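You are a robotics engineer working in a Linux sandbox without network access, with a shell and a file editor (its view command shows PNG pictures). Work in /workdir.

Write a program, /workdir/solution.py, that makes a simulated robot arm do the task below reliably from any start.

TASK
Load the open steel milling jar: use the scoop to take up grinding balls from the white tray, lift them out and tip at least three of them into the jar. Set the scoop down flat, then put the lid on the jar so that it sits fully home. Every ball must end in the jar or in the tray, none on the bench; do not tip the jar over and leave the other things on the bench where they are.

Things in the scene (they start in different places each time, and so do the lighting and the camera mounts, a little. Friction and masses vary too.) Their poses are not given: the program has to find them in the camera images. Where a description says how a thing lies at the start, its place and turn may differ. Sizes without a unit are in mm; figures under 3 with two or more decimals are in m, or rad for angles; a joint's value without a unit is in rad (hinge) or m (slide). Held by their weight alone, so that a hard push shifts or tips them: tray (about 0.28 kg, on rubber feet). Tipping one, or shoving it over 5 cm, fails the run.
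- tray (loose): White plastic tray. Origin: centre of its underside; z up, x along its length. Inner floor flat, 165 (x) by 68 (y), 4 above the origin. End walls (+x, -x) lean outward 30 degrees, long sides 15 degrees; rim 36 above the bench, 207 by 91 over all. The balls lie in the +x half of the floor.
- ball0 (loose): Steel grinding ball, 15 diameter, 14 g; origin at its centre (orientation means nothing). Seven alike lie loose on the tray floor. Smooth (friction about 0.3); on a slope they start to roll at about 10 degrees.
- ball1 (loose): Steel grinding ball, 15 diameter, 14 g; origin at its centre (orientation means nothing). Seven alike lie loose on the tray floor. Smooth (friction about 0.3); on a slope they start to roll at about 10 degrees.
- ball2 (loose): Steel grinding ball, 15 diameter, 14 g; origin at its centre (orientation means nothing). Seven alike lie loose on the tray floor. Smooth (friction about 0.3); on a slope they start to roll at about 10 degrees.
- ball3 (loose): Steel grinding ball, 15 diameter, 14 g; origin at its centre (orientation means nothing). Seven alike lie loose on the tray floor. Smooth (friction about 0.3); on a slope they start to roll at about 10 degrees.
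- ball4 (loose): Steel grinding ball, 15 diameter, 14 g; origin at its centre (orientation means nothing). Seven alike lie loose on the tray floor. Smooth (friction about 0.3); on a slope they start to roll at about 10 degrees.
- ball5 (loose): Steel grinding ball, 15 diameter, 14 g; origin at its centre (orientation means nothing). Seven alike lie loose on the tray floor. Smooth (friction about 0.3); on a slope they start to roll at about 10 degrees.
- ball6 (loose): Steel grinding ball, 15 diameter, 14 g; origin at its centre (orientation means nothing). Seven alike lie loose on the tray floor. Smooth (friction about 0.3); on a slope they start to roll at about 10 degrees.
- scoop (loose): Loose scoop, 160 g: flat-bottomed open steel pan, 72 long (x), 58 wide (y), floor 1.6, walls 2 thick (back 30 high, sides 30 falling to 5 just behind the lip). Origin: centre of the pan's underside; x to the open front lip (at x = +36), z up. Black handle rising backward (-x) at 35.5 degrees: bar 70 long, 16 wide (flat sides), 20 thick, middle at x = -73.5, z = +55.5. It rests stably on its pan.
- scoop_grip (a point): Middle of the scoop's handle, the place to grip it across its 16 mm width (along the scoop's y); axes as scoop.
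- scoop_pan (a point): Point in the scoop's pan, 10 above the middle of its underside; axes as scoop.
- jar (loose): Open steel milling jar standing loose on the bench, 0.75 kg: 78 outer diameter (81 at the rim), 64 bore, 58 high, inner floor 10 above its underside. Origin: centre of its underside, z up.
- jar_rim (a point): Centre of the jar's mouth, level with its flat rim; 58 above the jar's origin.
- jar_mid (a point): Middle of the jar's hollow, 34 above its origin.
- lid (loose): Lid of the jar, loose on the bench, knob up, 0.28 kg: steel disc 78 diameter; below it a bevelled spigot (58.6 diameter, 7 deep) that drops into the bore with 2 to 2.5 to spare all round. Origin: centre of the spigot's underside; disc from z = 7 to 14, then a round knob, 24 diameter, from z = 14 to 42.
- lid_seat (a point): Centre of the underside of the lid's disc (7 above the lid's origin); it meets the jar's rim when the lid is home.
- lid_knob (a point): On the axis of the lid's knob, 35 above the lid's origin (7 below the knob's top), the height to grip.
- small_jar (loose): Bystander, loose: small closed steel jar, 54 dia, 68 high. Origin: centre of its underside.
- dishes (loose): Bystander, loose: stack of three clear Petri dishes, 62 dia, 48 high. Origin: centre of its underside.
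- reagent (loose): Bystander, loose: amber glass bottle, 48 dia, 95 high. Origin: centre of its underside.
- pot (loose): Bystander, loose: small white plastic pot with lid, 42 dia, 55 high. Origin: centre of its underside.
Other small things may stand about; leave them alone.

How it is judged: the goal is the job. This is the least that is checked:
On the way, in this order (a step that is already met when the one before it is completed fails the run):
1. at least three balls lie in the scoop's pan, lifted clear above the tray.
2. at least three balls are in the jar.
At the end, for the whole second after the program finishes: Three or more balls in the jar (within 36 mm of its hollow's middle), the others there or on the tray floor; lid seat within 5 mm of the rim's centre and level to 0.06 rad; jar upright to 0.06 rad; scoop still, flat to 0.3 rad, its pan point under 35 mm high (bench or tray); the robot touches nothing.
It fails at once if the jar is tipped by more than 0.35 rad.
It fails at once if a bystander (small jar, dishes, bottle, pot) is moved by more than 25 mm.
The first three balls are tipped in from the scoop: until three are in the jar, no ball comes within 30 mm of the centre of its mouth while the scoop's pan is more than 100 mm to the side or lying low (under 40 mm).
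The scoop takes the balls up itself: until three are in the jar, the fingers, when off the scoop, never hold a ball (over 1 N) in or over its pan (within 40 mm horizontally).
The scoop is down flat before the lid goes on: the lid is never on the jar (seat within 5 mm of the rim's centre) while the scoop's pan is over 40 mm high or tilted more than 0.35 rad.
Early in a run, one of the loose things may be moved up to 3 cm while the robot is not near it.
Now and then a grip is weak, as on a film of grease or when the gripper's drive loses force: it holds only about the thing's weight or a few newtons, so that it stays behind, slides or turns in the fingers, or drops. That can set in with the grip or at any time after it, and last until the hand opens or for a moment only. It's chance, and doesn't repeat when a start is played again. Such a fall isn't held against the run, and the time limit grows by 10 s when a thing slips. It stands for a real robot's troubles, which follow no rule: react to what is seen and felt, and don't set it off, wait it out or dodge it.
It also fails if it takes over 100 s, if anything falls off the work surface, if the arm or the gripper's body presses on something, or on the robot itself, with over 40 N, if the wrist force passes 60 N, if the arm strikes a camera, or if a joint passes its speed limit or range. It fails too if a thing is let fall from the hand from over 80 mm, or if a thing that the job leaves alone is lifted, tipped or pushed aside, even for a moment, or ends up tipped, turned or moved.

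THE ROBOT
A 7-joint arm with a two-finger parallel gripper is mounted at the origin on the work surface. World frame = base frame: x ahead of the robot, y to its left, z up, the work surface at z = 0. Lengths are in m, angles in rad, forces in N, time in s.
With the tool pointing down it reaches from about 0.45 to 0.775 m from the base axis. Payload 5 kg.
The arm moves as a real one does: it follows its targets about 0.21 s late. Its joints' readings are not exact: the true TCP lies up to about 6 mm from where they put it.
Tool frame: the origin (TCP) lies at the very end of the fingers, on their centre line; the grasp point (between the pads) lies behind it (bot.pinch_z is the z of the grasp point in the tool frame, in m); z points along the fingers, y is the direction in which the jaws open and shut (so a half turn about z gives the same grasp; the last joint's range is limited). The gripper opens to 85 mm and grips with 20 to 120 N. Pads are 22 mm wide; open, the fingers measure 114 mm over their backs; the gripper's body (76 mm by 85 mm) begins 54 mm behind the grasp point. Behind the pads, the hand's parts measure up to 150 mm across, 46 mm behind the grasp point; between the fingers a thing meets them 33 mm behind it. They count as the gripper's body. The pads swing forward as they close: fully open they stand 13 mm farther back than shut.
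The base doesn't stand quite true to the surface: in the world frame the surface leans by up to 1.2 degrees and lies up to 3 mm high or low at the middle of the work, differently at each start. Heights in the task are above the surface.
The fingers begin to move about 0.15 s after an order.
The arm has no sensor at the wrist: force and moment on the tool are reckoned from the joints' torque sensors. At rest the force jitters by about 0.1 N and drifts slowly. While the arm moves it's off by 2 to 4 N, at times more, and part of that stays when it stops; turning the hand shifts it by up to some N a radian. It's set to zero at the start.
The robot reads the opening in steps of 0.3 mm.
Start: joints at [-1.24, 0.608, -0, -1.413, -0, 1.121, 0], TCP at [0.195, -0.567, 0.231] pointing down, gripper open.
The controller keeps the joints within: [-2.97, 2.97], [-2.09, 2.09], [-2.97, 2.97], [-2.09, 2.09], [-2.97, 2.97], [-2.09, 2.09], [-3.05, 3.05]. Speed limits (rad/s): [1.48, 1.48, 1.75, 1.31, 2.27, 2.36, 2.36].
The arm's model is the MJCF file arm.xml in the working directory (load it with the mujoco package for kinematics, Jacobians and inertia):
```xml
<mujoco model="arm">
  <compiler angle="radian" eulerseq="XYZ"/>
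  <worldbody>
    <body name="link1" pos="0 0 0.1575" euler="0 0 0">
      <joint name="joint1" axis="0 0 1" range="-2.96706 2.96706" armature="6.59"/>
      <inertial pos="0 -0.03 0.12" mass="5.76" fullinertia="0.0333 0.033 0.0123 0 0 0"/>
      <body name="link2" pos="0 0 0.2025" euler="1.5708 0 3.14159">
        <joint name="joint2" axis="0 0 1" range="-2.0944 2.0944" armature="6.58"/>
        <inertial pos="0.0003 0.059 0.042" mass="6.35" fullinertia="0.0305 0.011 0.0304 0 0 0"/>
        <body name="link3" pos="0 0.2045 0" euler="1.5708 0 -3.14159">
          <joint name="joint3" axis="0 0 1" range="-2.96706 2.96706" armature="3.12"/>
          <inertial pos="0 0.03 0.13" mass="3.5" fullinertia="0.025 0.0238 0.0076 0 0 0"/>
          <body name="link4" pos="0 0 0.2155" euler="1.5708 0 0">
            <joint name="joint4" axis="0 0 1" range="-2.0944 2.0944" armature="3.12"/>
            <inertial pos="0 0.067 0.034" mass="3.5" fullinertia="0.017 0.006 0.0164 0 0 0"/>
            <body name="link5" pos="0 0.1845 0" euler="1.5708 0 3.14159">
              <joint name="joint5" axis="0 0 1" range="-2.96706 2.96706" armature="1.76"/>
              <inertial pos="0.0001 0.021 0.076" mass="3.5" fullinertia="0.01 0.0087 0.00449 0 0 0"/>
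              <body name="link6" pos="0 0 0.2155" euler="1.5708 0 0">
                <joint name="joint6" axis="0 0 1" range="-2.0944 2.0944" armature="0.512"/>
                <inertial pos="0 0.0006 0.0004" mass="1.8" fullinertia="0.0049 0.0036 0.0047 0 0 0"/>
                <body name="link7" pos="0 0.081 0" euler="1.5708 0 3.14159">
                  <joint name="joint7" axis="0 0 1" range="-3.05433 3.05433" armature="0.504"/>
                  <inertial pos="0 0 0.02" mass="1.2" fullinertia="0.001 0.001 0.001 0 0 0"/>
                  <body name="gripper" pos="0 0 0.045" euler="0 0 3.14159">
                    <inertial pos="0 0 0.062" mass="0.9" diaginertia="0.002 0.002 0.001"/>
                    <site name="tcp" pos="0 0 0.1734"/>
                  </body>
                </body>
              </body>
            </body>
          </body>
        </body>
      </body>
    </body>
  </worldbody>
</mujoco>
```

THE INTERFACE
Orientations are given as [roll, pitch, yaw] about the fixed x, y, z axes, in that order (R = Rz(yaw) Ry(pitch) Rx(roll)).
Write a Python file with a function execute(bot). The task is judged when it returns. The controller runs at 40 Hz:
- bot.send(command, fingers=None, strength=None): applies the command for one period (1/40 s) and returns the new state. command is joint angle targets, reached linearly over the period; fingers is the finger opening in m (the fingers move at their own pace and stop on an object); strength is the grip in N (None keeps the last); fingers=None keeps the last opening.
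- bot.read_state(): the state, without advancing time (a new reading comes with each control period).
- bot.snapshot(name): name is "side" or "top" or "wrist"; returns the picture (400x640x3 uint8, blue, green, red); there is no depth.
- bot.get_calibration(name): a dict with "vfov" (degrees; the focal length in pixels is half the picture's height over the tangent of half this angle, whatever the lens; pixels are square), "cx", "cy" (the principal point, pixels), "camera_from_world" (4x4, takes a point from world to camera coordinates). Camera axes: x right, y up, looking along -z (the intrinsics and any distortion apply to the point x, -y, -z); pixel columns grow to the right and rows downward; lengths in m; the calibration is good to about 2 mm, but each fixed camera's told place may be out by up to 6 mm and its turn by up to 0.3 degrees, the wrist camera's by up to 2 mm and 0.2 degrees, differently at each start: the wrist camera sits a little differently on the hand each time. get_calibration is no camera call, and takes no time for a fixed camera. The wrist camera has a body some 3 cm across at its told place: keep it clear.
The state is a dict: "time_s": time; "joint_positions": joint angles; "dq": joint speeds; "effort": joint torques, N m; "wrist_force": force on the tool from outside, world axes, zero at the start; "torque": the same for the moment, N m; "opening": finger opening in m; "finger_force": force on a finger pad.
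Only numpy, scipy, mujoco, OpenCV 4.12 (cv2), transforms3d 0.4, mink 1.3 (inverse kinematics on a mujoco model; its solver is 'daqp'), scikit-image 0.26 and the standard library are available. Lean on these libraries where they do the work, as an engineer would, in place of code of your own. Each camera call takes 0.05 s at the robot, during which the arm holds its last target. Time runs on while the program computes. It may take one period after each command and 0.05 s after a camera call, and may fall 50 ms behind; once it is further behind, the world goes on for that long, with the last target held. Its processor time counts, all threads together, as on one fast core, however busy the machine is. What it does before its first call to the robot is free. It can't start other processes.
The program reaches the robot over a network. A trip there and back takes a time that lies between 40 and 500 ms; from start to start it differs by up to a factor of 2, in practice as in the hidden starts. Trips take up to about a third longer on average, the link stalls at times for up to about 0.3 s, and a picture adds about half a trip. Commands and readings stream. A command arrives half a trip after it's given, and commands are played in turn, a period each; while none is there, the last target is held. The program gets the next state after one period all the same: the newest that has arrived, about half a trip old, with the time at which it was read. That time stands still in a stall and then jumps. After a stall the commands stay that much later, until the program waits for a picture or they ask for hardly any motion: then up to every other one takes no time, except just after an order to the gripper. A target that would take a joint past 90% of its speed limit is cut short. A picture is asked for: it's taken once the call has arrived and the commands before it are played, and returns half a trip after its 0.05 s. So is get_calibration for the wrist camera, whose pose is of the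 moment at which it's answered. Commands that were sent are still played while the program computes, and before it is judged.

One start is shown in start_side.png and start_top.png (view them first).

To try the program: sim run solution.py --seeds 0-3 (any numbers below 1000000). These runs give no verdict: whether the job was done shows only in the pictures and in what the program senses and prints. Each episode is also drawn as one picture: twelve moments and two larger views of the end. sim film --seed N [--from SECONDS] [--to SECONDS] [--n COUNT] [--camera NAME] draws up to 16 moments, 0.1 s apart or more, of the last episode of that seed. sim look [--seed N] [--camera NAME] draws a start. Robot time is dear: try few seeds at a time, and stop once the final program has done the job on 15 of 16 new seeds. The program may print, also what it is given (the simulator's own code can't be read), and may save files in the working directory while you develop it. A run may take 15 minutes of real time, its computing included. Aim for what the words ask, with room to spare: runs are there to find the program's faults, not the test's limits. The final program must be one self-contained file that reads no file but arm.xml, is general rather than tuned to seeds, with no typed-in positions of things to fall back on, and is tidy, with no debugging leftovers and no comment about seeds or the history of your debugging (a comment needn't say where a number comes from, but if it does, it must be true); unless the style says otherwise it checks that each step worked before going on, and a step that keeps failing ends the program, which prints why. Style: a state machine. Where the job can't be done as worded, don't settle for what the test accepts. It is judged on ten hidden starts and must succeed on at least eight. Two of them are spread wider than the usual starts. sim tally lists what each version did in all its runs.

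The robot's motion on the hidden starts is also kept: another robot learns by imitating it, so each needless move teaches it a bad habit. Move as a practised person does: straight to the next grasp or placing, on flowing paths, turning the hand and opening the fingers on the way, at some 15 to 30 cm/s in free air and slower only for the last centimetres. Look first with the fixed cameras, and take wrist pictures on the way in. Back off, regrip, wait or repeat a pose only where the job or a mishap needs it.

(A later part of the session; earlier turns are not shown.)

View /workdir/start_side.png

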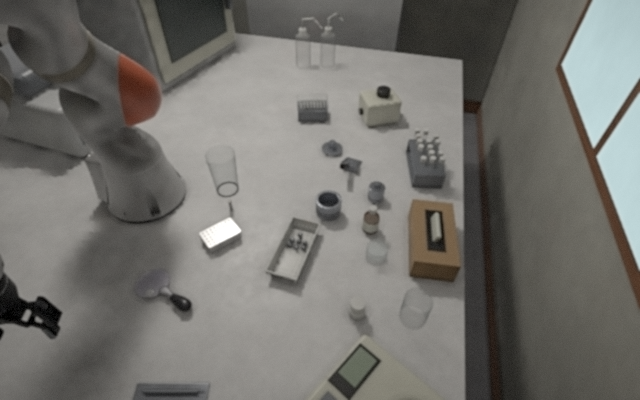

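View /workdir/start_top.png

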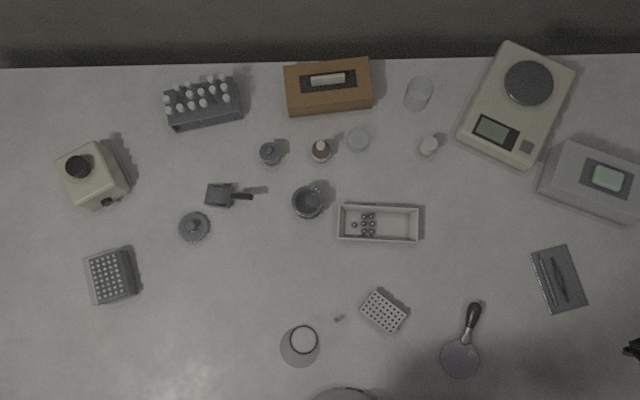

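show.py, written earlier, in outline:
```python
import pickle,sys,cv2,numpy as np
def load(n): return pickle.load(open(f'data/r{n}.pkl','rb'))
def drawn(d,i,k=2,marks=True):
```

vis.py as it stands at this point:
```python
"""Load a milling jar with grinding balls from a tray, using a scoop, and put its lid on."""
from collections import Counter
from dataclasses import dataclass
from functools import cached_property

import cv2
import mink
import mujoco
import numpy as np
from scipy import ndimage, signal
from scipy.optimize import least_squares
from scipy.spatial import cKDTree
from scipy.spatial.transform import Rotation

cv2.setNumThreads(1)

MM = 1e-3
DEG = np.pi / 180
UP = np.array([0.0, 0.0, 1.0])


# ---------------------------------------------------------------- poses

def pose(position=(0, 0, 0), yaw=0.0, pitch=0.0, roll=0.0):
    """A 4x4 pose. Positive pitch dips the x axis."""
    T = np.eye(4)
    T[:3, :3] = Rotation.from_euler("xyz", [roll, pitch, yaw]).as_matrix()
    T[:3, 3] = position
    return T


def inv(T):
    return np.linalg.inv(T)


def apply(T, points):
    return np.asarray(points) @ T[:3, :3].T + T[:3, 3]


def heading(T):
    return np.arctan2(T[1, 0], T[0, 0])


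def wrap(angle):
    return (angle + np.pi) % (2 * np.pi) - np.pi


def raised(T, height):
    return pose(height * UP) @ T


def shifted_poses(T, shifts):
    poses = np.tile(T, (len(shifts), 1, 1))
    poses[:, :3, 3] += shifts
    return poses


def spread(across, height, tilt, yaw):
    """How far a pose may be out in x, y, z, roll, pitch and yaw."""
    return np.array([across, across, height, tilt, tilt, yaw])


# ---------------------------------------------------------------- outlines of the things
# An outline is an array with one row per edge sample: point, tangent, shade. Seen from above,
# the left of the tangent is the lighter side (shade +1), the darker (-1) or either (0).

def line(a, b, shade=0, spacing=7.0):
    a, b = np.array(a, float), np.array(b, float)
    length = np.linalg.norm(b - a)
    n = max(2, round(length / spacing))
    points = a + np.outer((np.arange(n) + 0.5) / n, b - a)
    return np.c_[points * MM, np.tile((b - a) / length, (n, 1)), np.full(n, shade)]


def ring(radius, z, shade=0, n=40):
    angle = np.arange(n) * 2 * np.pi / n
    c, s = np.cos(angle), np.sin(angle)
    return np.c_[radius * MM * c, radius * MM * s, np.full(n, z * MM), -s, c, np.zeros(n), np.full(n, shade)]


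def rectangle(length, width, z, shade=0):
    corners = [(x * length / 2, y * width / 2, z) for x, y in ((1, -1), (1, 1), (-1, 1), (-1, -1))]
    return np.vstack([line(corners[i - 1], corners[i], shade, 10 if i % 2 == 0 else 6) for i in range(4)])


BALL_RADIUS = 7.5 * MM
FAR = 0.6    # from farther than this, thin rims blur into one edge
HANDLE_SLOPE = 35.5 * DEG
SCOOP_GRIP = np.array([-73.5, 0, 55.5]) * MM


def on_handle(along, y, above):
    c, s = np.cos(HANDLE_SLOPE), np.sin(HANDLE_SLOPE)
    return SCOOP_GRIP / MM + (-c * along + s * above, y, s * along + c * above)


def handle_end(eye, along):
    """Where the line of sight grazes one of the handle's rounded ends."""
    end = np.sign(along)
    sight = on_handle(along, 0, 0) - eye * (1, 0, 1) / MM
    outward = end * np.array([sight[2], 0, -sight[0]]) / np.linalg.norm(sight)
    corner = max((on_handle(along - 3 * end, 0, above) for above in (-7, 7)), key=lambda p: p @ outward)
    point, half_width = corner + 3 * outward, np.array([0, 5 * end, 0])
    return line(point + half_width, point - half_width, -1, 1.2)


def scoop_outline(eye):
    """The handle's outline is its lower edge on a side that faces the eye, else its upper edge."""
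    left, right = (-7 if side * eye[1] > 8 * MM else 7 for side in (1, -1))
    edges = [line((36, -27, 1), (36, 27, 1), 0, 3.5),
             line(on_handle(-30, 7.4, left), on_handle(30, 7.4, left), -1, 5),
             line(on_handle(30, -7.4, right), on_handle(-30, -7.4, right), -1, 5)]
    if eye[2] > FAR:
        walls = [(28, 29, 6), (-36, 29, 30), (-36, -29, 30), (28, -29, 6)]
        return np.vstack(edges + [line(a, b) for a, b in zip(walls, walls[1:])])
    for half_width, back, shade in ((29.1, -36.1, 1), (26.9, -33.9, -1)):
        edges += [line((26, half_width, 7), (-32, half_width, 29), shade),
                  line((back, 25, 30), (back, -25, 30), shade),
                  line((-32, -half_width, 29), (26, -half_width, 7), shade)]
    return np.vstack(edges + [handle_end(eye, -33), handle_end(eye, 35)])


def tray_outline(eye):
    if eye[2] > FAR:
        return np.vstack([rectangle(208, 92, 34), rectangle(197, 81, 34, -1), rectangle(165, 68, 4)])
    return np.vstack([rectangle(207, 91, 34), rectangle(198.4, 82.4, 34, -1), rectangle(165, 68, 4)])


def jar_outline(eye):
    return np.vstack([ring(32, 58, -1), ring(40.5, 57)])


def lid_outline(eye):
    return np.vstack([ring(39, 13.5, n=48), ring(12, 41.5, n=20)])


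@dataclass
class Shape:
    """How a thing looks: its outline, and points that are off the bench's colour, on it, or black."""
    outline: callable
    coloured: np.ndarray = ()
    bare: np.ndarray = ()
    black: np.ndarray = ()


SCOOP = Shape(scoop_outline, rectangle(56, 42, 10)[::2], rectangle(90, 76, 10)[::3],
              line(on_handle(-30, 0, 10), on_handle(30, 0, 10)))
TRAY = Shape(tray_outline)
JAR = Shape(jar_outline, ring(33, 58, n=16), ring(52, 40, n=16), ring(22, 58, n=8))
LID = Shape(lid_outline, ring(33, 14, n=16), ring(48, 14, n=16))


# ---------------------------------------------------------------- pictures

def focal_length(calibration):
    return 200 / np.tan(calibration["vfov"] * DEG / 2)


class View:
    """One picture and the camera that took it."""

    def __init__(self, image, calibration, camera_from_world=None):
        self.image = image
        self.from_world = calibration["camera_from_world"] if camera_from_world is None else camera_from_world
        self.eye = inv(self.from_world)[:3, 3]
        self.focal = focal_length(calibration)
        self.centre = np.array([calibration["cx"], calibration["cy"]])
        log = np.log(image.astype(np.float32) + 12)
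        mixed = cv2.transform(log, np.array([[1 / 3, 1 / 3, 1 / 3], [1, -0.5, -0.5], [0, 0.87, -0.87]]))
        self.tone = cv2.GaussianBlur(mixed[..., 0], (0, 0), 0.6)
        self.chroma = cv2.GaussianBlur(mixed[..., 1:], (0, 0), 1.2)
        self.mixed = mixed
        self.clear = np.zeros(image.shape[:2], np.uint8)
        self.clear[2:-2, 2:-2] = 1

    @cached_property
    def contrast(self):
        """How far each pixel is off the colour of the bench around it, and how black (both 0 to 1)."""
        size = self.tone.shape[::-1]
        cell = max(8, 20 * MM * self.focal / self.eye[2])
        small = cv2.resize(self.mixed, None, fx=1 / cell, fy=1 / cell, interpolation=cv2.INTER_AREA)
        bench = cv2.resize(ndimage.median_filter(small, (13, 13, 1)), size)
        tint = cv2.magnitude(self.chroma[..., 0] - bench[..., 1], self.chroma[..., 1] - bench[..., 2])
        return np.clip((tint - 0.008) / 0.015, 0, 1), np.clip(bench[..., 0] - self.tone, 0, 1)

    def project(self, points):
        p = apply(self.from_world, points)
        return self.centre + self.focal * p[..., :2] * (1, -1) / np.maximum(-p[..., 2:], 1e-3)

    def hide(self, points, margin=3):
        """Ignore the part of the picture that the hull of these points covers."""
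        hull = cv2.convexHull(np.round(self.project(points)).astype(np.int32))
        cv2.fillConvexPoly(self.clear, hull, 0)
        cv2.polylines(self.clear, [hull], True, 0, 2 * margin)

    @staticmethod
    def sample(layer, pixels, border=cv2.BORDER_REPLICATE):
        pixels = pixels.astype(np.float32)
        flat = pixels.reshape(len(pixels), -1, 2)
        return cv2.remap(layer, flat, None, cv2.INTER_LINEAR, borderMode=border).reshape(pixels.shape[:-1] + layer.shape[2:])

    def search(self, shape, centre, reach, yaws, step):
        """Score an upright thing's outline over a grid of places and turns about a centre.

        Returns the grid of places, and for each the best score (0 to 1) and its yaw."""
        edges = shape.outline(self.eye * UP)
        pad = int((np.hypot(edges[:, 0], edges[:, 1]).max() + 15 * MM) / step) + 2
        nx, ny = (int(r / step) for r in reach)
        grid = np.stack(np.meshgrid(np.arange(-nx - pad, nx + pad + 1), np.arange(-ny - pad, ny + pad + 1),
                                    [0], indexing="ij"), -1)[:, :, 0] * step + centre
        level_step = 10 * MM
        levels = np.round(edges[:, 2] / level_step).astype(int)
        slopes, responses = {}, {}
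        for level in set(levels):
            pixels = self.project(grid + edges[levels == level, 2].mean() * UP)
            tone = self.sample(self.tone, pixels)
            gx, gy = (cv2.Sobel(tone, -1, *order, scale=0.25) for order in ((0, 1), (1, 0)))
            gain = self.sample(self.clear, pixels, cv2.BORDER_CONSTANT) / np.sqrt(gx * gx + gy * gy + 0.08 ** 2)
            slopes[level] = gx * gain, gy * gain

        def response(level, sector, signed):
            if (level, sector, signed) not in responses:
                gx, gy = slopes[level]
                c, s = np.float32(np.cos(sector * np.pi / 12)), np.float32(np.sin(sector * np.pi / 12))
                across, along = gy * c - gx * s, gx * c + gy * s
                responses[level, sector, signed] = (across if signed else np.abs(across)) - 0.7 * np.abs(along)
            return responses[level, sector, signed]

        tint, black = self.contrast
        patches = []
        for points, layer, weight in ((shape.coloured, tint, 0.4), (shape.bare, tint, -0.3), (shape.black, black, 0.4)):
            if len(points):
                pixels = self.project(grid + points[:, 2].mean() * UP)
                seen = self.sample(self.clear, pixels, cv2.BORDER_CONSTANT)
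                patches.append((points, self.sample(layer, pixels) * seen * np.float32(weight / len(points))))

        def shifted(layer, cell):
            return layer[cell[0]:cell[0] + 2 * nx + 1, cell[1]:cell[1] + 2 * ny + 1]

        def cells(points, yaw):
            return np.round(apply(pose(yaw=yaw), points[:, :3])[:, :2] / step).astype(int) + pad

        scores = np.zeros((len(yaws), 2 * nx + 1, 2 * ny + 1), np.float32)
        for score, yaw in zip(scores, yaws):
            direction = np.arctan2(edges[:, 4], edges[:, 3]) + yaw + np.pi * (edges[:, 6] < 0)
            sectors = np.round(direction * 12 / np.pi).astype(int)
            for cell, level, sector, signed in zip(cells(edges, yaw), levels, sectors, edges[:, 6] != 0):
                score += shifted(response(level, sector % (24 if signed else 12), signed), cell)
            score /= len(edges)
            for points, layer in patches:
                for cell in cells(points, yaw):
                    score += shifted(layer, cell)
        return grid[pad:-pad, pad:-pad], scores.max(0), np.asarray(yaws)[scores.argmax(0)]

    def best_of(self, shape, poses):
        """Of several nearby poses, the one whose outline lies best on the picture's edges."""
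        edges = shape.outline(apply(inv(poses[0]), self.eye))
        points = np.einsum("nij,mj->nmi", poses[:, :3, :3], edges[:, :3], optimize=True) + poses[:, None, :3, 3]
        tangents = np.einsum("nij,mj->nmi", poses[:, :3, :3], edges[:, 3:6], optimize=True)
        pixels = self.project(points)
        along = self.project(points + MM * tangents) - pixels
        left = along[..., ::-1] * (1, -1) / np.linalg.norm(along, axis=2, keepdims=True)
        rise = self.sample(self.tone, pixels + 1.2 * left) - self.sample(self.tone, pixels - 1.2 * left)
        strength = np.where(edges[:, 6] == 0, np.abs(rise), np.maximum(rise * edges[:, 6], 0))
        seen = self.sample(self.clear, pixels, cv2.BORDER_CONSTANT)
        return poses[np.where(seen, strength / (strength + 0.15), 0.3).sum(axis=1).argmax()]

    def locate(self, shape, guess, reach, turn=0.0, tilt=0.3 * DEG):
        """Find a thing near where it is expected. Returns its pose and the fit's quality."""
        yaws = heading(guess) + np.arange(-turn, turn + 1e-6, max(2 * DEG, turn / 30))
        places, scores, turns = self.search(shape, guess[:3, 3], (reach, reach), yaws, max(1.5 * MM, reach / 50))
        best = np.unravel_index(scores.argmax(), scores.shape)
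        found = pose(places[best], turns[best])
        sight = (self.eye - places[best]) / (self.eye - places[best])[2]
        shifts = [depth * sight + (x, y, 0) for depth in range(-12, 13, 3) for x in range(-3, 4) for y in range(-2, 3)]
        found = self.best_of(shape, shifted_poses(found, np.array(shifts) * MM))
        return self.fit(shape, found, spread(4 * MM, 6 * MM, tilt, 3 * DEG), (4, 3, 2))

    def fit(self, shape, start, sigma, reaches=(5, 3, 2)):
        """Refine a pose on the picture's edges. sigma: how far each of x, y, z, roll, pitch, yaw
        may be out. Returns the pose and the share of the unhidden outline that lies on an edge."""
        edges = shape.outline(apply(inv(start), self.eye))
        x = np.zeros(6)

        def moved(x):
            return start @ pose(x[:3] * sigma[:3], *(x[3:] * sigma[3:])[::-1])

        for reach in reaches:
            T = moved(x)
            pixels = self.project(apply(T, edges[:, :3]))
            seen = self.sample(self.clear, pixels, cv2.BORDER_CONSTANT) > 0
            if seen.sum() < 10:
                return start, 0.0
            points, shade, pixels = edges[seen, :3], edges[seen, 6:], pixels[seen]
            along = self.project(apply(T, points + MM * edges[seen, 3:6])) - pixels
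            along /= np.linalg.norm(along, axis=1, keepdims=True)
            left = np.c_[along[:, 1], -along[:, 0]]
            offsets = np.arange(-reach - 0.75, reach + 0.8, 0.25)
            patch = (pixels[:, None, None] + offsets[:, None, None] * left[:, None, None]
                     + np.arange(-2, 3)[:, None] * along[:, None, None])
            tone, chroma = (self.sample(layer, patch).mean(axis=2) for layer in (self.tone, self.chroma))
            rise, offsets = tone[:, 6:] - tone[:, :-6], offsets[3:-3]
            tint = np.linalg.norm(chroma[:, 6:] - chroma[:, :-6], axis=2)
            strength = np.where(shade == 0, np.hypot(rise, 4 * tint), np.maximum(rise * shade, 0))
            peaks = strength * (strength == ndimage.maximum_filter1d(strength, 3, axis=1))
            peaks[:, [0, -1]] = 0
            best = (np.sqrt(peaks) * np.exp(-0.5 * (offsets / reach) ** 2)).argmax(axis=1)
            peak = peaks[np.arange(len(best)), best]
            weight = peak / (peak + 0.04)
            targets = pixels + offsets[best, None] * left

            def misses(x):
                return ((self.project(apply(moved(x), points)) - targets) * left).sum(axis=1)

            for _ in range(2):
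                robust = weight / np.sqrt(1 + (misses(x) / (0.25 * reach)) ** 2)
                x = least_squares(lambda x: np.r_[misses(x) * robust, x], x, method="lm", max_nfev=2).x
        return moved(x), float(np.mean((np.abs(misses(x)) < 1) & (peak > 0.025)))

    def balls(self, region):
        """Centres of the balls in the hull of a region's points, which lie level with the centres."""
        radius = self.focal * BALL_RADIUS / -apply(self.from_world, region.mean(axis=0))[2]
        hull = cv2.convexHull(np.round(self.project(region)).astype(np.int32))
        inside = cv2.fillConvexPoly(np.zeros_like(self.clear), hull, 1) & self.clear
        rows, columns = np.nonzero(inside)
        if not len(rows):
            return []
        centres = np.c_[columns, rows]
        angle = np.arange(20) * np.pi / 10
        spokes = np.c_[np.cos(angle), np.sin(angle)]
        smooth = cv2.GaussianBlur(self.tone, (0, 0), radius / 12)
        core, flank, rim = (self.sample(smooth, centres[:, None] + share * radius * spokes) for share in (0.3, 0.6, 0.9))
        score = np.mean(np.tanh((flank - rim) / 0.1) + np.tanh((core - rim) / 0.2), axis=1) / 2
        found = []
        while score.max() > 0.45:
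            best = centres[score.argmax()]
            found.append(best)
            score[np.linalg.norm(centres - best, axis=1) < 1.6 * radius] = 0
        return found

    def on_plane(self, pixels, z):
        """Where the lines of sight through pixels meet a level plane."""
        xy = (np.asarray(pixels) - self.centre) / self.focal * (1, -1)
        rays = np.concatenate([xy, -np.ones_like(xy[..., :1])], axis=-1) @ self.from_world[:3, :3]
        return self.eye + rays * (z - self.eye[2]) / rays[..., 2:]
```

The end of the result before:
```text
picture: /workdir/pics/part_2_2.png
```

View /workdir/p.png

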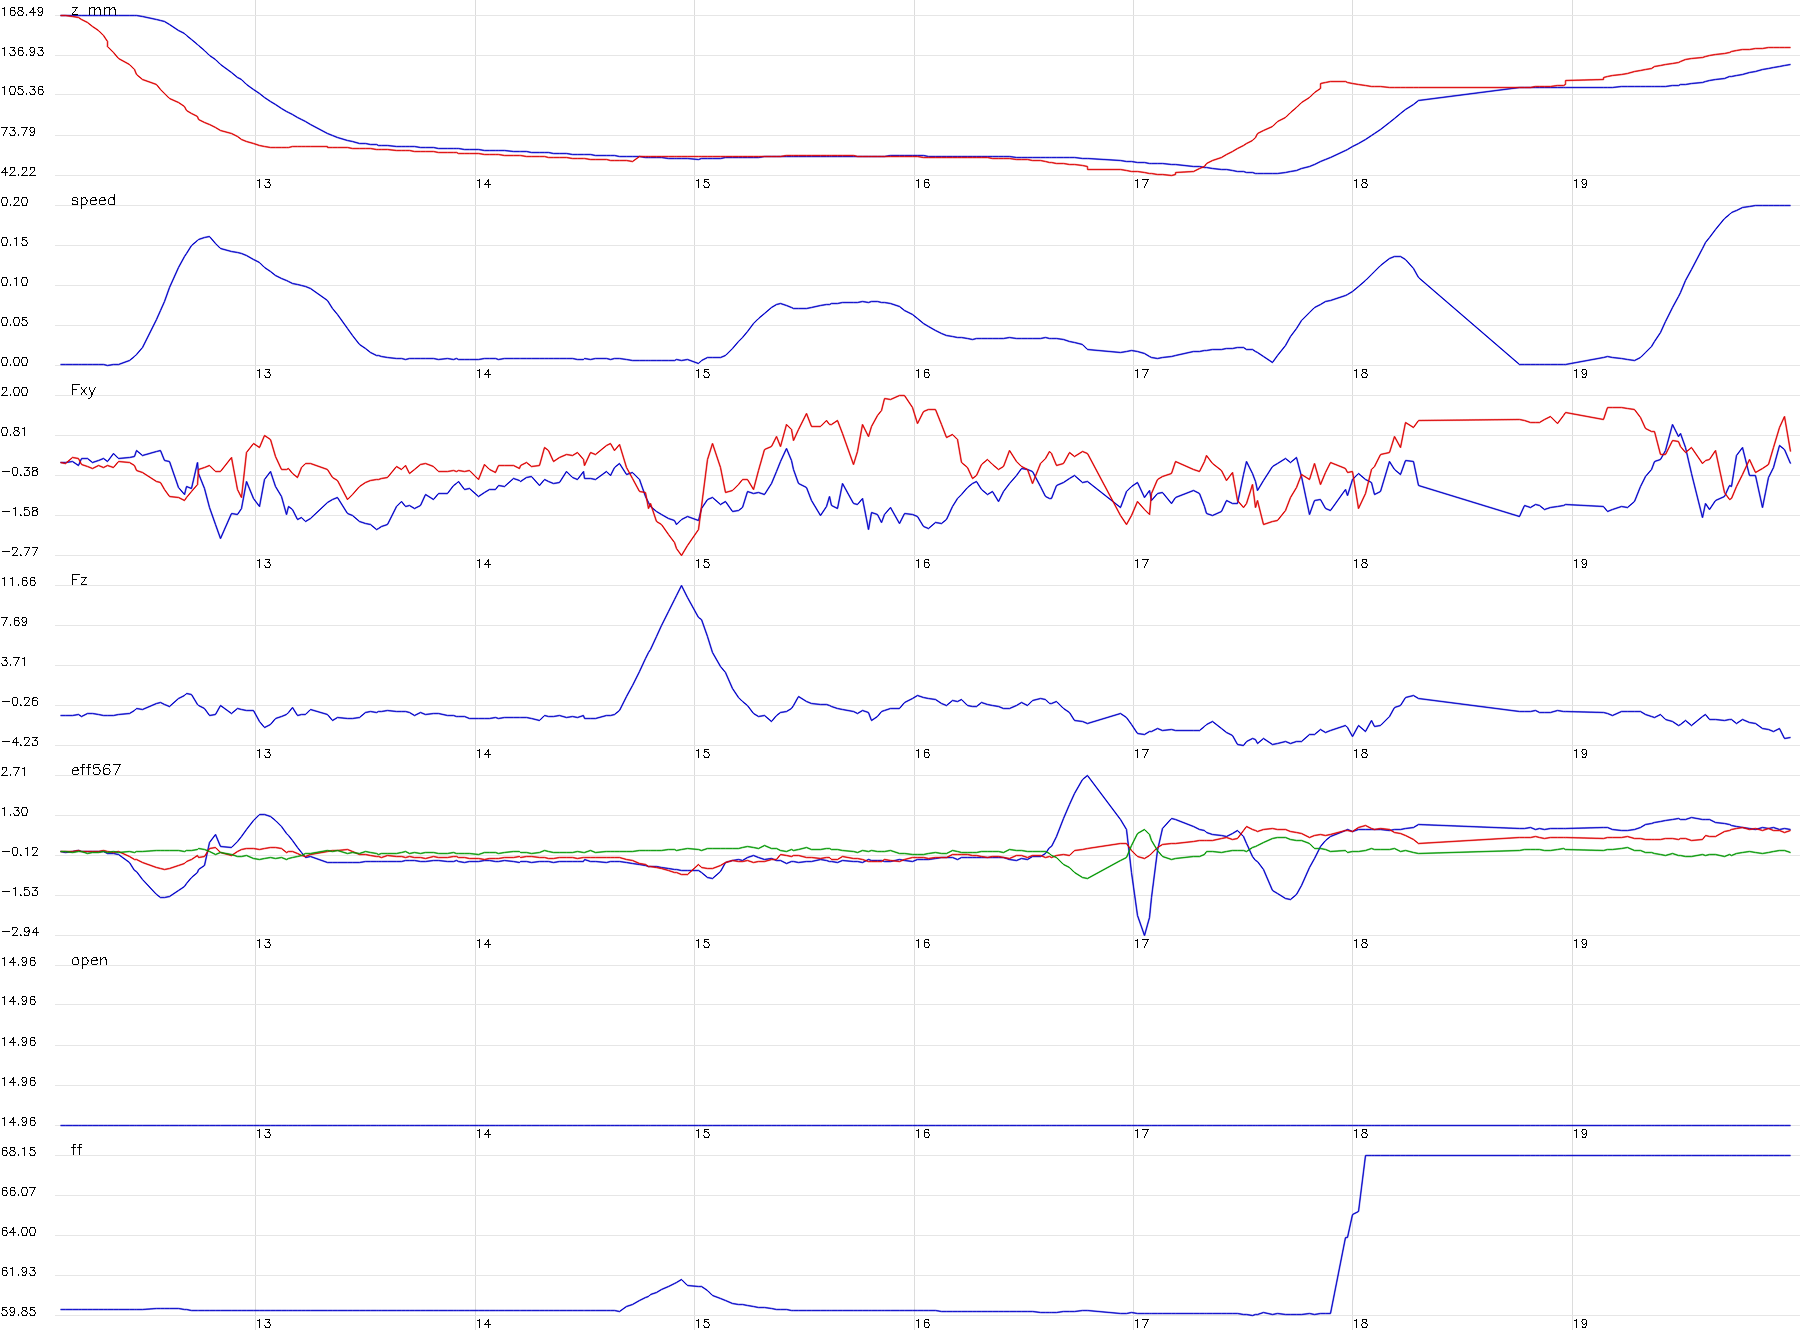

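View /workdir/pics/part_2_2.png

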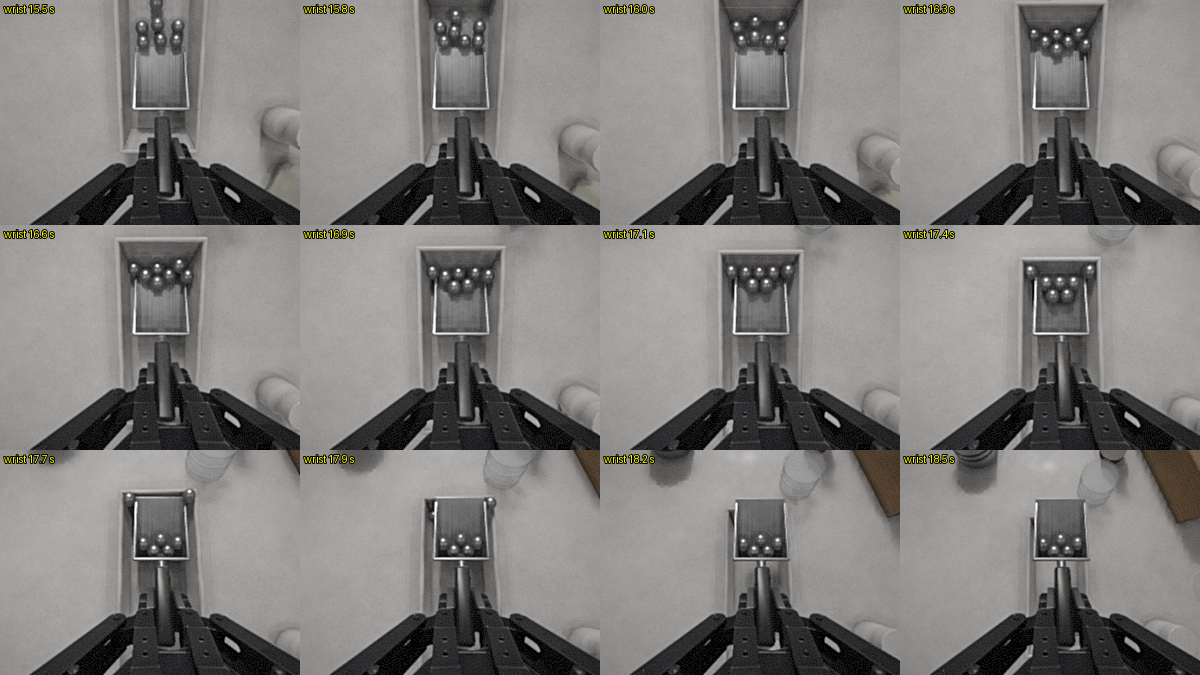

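```bash
cd /workdir; cat > local.py <<'E'
import mujoco,numpy as np,sys
from scipy import ndimage,signal
from multiprocessing import Pool
D=np.pi/180
def xml(mu,balls):
    def box(p,s,e=(0,0,0)): return f'<geom type="box" pos="{p[0]/1e3} {p[1]/1e3} {p[2]/1e3}" size="{s[0]/1e3} {s[1]/1e3} {s[2]/1e3}" euler="{e[0]} {e[1]} {e[2]}"/>'
    t=box((0,0,2),(86,37,2))
    for s in(1,-1):
        t+=box((s*(82.5+16*np.tan(30*D)+1.25*np.cos(30*D)),0,20-1.25*np.sin(30*D)),(1.25,45,18.5),(0,s*30,0))
        t+=box((0,s*(34+16*np.tan(15*D)+1.25*np.cos(15*D)),20-.3),(103,1.25,16.6),(-s*15,0,0))
    sc=box((-36,0,.8),(36,29,.8))+box((-71,0,15),(1,29,15))
    ms=''
    for s in(1,-1):
        v=' '.join(f'{x/1e3} {s*y/1e3} {z/1e3}' for y in(27,29) for x,z in((-72,0),(-72,30),(-5,5),(-5,0)));ms+=f'<mesh name="w{s}" vertex="{v}"/>';sc+=f'<geom type="mesh" mesh="w{s}"/>'
    b=''.join(f'<body pos="{x/1e3} {y/1e3} .0116"><freejoint/><geom size=".0075" mass=".014" condim="6" priority="1" friction="{mu} .0005 .0013"/></body>' for x,y in balls)
    return f'''<mujoco><option timestep=".001" cone="elliptic" impratio="5" integrator="implicitfast"/><default><geom solref=".004 1" solimp=".95 .99 .0005"/></default><asset>{ms}</asset><worldbody><geom type="plane" size="1 1 1" contype="2" conaffinity="0"/>
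<body>{t.replace('<geom','<geom contype="2" conaffinity="0"')}</body>
<body name="s"><joint type="slide" axis="1 0 0" armature="5"/><joint type="slide" axis="0 1 0" armature="5"/><joint type="slide" axis="0 0 1" armature="5"/><joint axis="0 1 0" armature="5"/>{sc.replace('<geom','<geom contype="2" conaffinity="0"')}</body>{b.replace('<geom','<geom contype="1" conaffinity="3"')}</worldbody></mujoco>'''
def run(a):
    legs,seed=a;r=np.random.default_rng(seed)
    balls=[(x+r.uniform(-2,2),y+r.uniform(-2,2)) for x,y in[(21,-20),(21,0),(21,20),(41,-20),(41,0),(41,20),(61,0)]]
    m=mujoco.MjModel.from_xml_string(xml(r.uniform(.22,.4),balls));d=mujoco.MjData(m)
    ex,ey,ez=min(r.normal(0,1.2),.3),r.normal(0,1),abs(r.normal(0,.5))
    K=np.array([(-6,4,legs[0][2])]+[l[:3] for l in legs],float);T=np.r_[0,np.cumsum([max(np.linalg.norm(k[:2])/l[3],abs(k[2])*D/min(1.2,.012*l[3])) for k,l in zip(np.diff(K,axis=0),legs)])]
    c=np.arange(-.3,T[-1]+.7,.001);w=signal.windows.hann(451)
    P=ndimage.convolve1d(np.array([np.interp(c,T,k) for k in K.T]).T,w/w.sum(),axis=0,mode='nearest')
    Q=np.c_[(P[:,0]+ex)/1e3,P[:,0]*0+ey/1e3,(P[:,1]+ez)/1e3,P[:,2]*D];V=np.gradient(Q,.001,axis=0);Z=[];rel=[]
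    for q,v in zip(Q,V):
        d.qpos[:4]=q;d.qvel[:4]=v;mujoco.mj_step(m,d);Z.append(d.qpos[4:].reshape(7,7)[:,2].copy())
    B=d.qpos[4:].reshape(7,7)[:,:3];pan=B[:,2]>.06;out=(B[:,2]<.009)
    return pan.sum(),out.sum(),np.array(Z)[:,~pan].max()*1e3 if (~pan).any() else 0,T[-1]
t=np.tan(30*D)
def S(x=82.5,h=7,p1=-3,back=15,p0=5,v0=80,v1=35,v2=40,z2=31): return [(55,4,p0+1,v0),(x,4,p0,v1),(x+h*t,4+h,p1,v2),(x+h*t-back,z2,-17,v2),(x+h*t-back,60,-17,80),(x+h*t-back,100,-17,150)]
C={'wall':S(h=27,p1=-17,back=5,z2=40),'h7 b15':S(),'h7 b5':S(back=5),'h7 b0':S(back=0),'h12 b10':S(h=12,p1=-7,back=10),'h16 b10':S(h=16,p1=-11,back=10),'h12 b10 p2':S(h=12,p1=-7,back=10,p0=2),'h12 b10 p2 fast':S(h=12,p1=-7,back=10,p0=2,v0=120,v1=70),'h12 short':S(x=80,h=12,p1=-7,back=10,p0=2)}
if __name__=='__main__':
    if len(sys.argv)>1: C=eval(sys.argv[1])
    with Pool(4) as p:
        for k,l in C.items():
            R=np.array(p.map(run,[(l,s) for s in range(60)]));print(f'{k:18s}','pan',np.bincount(R[:,0].astype(int),minlength=8),'spilled runs',(R[:,1]>0).sum(),'left-ball peak z',np.percentile(R[:,2],[50,90,100]).round(),'T %.1f'%R[0,3],flush=True)
E
time python local.py
```

```text
wall               pan [ 0  0  0  0  1 18 34  7] spilled runs 0 left-ball peak z [39. 41. 43.] T 3.1
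h7 b15             pan [ 0  0  0  0  2 42 12  4] spilled runs 0 left-ball peak z [26. 36. 41.] T 3.1
h7 b5              pan [ 0  0  0  0  2 30 23  5] spilled runs 0 left-ball peak z [31. 38. 41.] T 3.0
h7 b0              pan [ 0  0  0  0  0 18 35  7] spilled runs 0 left-ball peak z [39. 41. 41.] T 3.0
h12 b10            pan [ 0  0  0  0  1 17 35  7] spilled runs 0 left-ball peak z [35. 39. 41.] T 3.1
h16 b10            pan [ 0  0  0  0  1 17 35  7] spilled runs 0 left-ball peak z [39. 41. 42.] T 3.1
h12 b10 p2         pan [ 0  0  0  0  0 18 37  5] spilled runs 0 left-ball peak z [36. 40. 42.] T 3.0
h12 b10 p2 fast    pan [ 0  0  0  0  0 11 42  7] spilled runs 0 left-ball peak z [35. 40. 42.] T 2.3
h12 short          pan [ 0  0  1  2  0 18 36  3] spilled runs 0 left-ball peak z [31. 40. 42.] T 2.9

real	2m20.349s
user	7m57.346s
sys	0m0.559s
```

```bash
cd /workdir; python - <<'E'
s=open('vis.py').read()
a=s.index("        angle = np.arange(20)");b=s.index("    def on_plane")
s=s[:a]+'''        angle = np.arange(16) * np.pi / 8
        spokes = np.c_[np.cos(angle), np.sin(angle)]
        smooth = cv2.GaussianBlur(self.tone, (0, 0), radius / 10)
        core, flank, rim = (self.sample(smooth, centres[:, None] + share * radius * spokes) for share in (0.25, 0.55, 0.9))
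        # A ball is a dome of light that darkens toward its edge on all sides.
        fall = np.tanh((flank - rim) / 0.15) + np.tanh((core.mean(axis=1, keepdims=True) - rim) / 0.3)
        score = np.sort(fall, axis=1)[:, :10].mean(axis=1) / 2
        found = []
        while score.max() > least:
            best = centres[score.argmax()]
            found.append(np.r_[best, score.max()])
            score[np.linalg.norm(centres - best, axis=1) < 1.6 * radius] = 0
        return found

'''+s[b:]
s=s.replace("def balls(self, region):","def balls(self, region, least=0.3):")
s=s.replace("def best_of(self, shape, poses):","def best_of(self, shape, poses, costs=0):")
s=s.replace("return poses[np.where(seen, strength / (strength + 0.15), 0.3).sum(axis=1).argmax()]","return poses[np.argmax(np.where(seen, strength / (strength + 0.15), 0.3).mean(axis=1) - costs)]")
s=s.replace("rectangle(207, 91, 34), rectangle(198.4, 82.4, 34, -1)","rectangle(207, 91, 36), rectangle(198.4, 82.4, 36, -1)").replace("rectangle(208, 92, 34), rectangle(197, 81, 34, -1)","rectangle(208, 92, 36), rectangle(197, 81, 36, -1)")
open('vis.py','w').write(s)
E
cat vis.py arm.py job.py > build.py
cat > t_b.py <<'E'
from show import *
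ims=[]
def view(d,n):
    v=View(d['pics'][n[0]][1],d['cal']['wrist'][0],n[5]);v.clear=np.unpackbits(n[6]).reshape(400,640);return v
def add(v,reg,tag):
    b=v.balls(reg,.1);c=v.project(reg).mean(0);k=2.4
    im=cv2.resize(cv2.getRectSubPix(cv2.convertScaleAbs(v.image,alpha=1.8),(130,130),tuple(c)),None,fx=k,fy=k,interpolation=cv2.INTER_CUBIC)
    for x in b: cv2.putText(im,'%d'%(x[2]*100),tuple(((x[:2]-c+60)*k).astype(int)+(0,12)),0,.5,(0,0,255) if x[2]>.3 else (255,255,0),1+int(x[2]>.3))
    cv2.putText(im,tag,(2,14),0,.5,(0,255,255));ims.append(im)
for r in sys.argv[1:]:
    d=load(r);S=[n for n in d['notes'] if n[1]=='SCOOP' and d['pics'][n[0]][0]=='wrist'];J=[n for n in d['notes'] if n[1]=='JAR' and d['pics'][n[0]][0]=='wrist']
    for n in S[1:]:
        pitch=Rotation.from_matrix(n[3][:3,:3]).as_euler('xyz')[1]/DEG
        v=view(d,n)
        if abs(pitch)>10 and not any(j[0]==n[0] for j in J): add(v,apply(n[3],PAN_LOAD),f'{r}/{n[0]}')
        if pitch>20 and J: v.hide(apply(n[3],PAN_HULL),1);add(v,apply([j for j in J if j[0]<n[0]][-1][3],JAR_LOAD),'jar')
cv2.imwrite('m.png',sheet(ims,6))
E
python t_b.py 0 3
cat > t_h.py <<'E'
from show import *
for r in sys.argv[1:]:
    d=load(r);c,st=d['cal']['wrist']
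    m=mujoco.MjModel.from_xml_path('arm.xml');cf=mink.Configuration(m);cf.update(st['joint_positions']);H0=cf.get_transform_frame_to_world('tcp','site').as_matrix()@pose((0,0,-.0187),roll=np.pi);CH=c['camera_from_world']@H0
    grip=scoop_grip(15*DEG);held=inv(grip)
    for n in [n for n in d['notes'] if n[1]=='SCOOP' and d['pics'][n[0]][0]=='wrist'][1:]:
        v=View(d['pics'][n[0]][1],c,n[5]);v.clear=np.unpackbits(n[6]).reshape(400,640);hand=inv(n[5])@CH
        turns = np.r_[0:12:0.7, 12:80:1.5, -0.7:-12:-0.7] * DEG
        slides = np.array([(x, 0, z) for x in (0, -2, 2, -5, 5) for z in (0, 3, -3, -7, -12)]) * MM
        poses = hand @ np.vstack([shifted_poses(pose(pitch=turn) @ held, slides) for turn in turns])
        costs=.06*np.minimum(1,np.abs(turns)[:,None]/(5*DEG)+np.linalg.norm(slides,axis=1)/(5*MM)).ravel()
        b=v.best_of(SCOOP,poses,costs)
        T,q=v.fit(SCOOP,b,spread(1.5*MM,.7*MM,.3*DEG,DEG),(3,2));print(r,n[0],'%.2f'%q,fmt(inv(hand@held)@b),fmt(grip@inv(hand)@T@LIP));held=inv(hand)@T
E
python t_h.py 1 3
```

View /workdir/m.png

```text
1 3 0.58 ([-0.0, 0.0, -0.0], [-0.0, 0.0, 0.0]) ([35.9, 0.3, -0.3], [0.1, 0.1, -0.5])
3 3 0.88 ([0.0, 0.0, 0.0], [-0.0, 0.0, 0.0]) ([36.0, -0.1, -0.1], [-0.0, -0.1, 0.2])
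3 4 0.87 ([0.7, -0.0, 0.9], [-0.0, -0.7, -0.0]) ([36.5, -0.2, 0.7], [-0.0, -0.8, 0.1])
3 5 0.92 ([-0.0, 0.0, 0.0], [0.0, 0.0, 0.0]) ([36.4, -0.6, -0.1], [0.0, -0.7, -0.0])
3 6 0.95 ([0.0, 0.0, 0.0], [0.0, 0.0, 0.0]) ([36.4, -0.6, -0.5], [0.0, -0.7, -0.0])
3 7 0.90 ([0.0, -0.0, -0.0], [-0.0, 0.0, -0.0]) ([36.5, -0.7, -0.7], [0.1, -0.7, -0.1])
3 8 0.57 ([-0.8, -0.0, -0.9], [-0.0, 0.7, -0.0]) ([35.7, -0.9, -1.3], [0.0, -0.2, -0.2])
```

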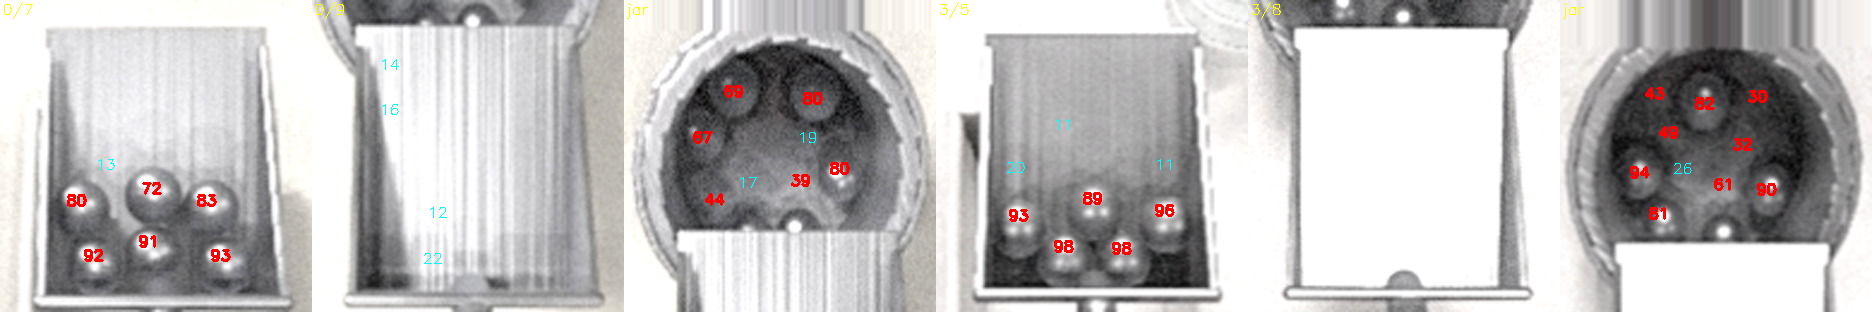

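```bash
cd /workdir; cat > g3.py <<'E'
from show import *
ims=[]
for r,ids in((0,(11,12,13)),(3,(10,11,12))):
    d=load(r)
    for i in ids: ims.append(drawn(d,i,4)[560:1200,1030:1690])
cv2.imwrite('m.png',sheet(ims,3))
E
python g3.py
```

View /workdir/m.png

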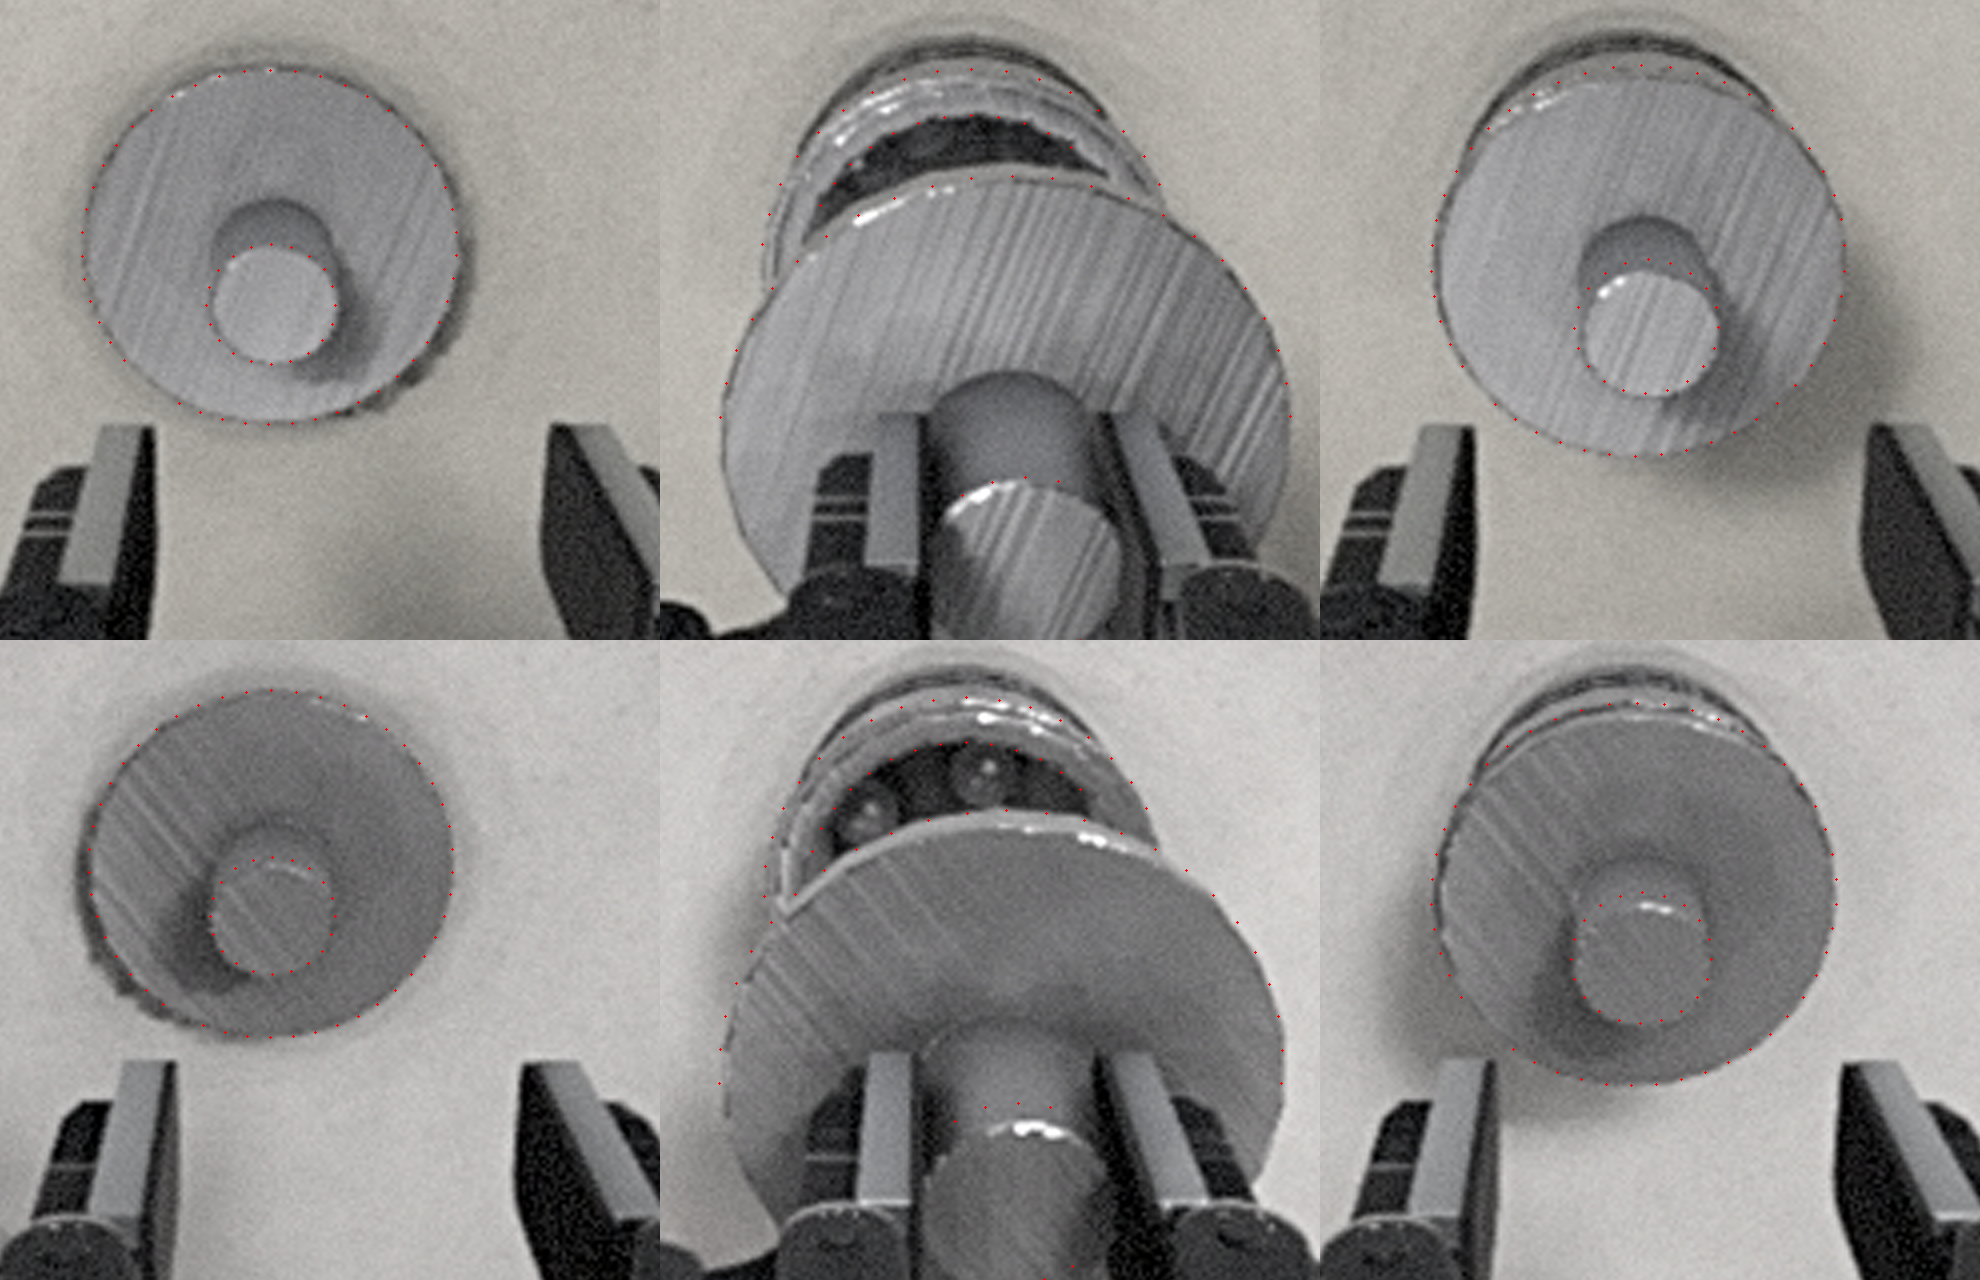

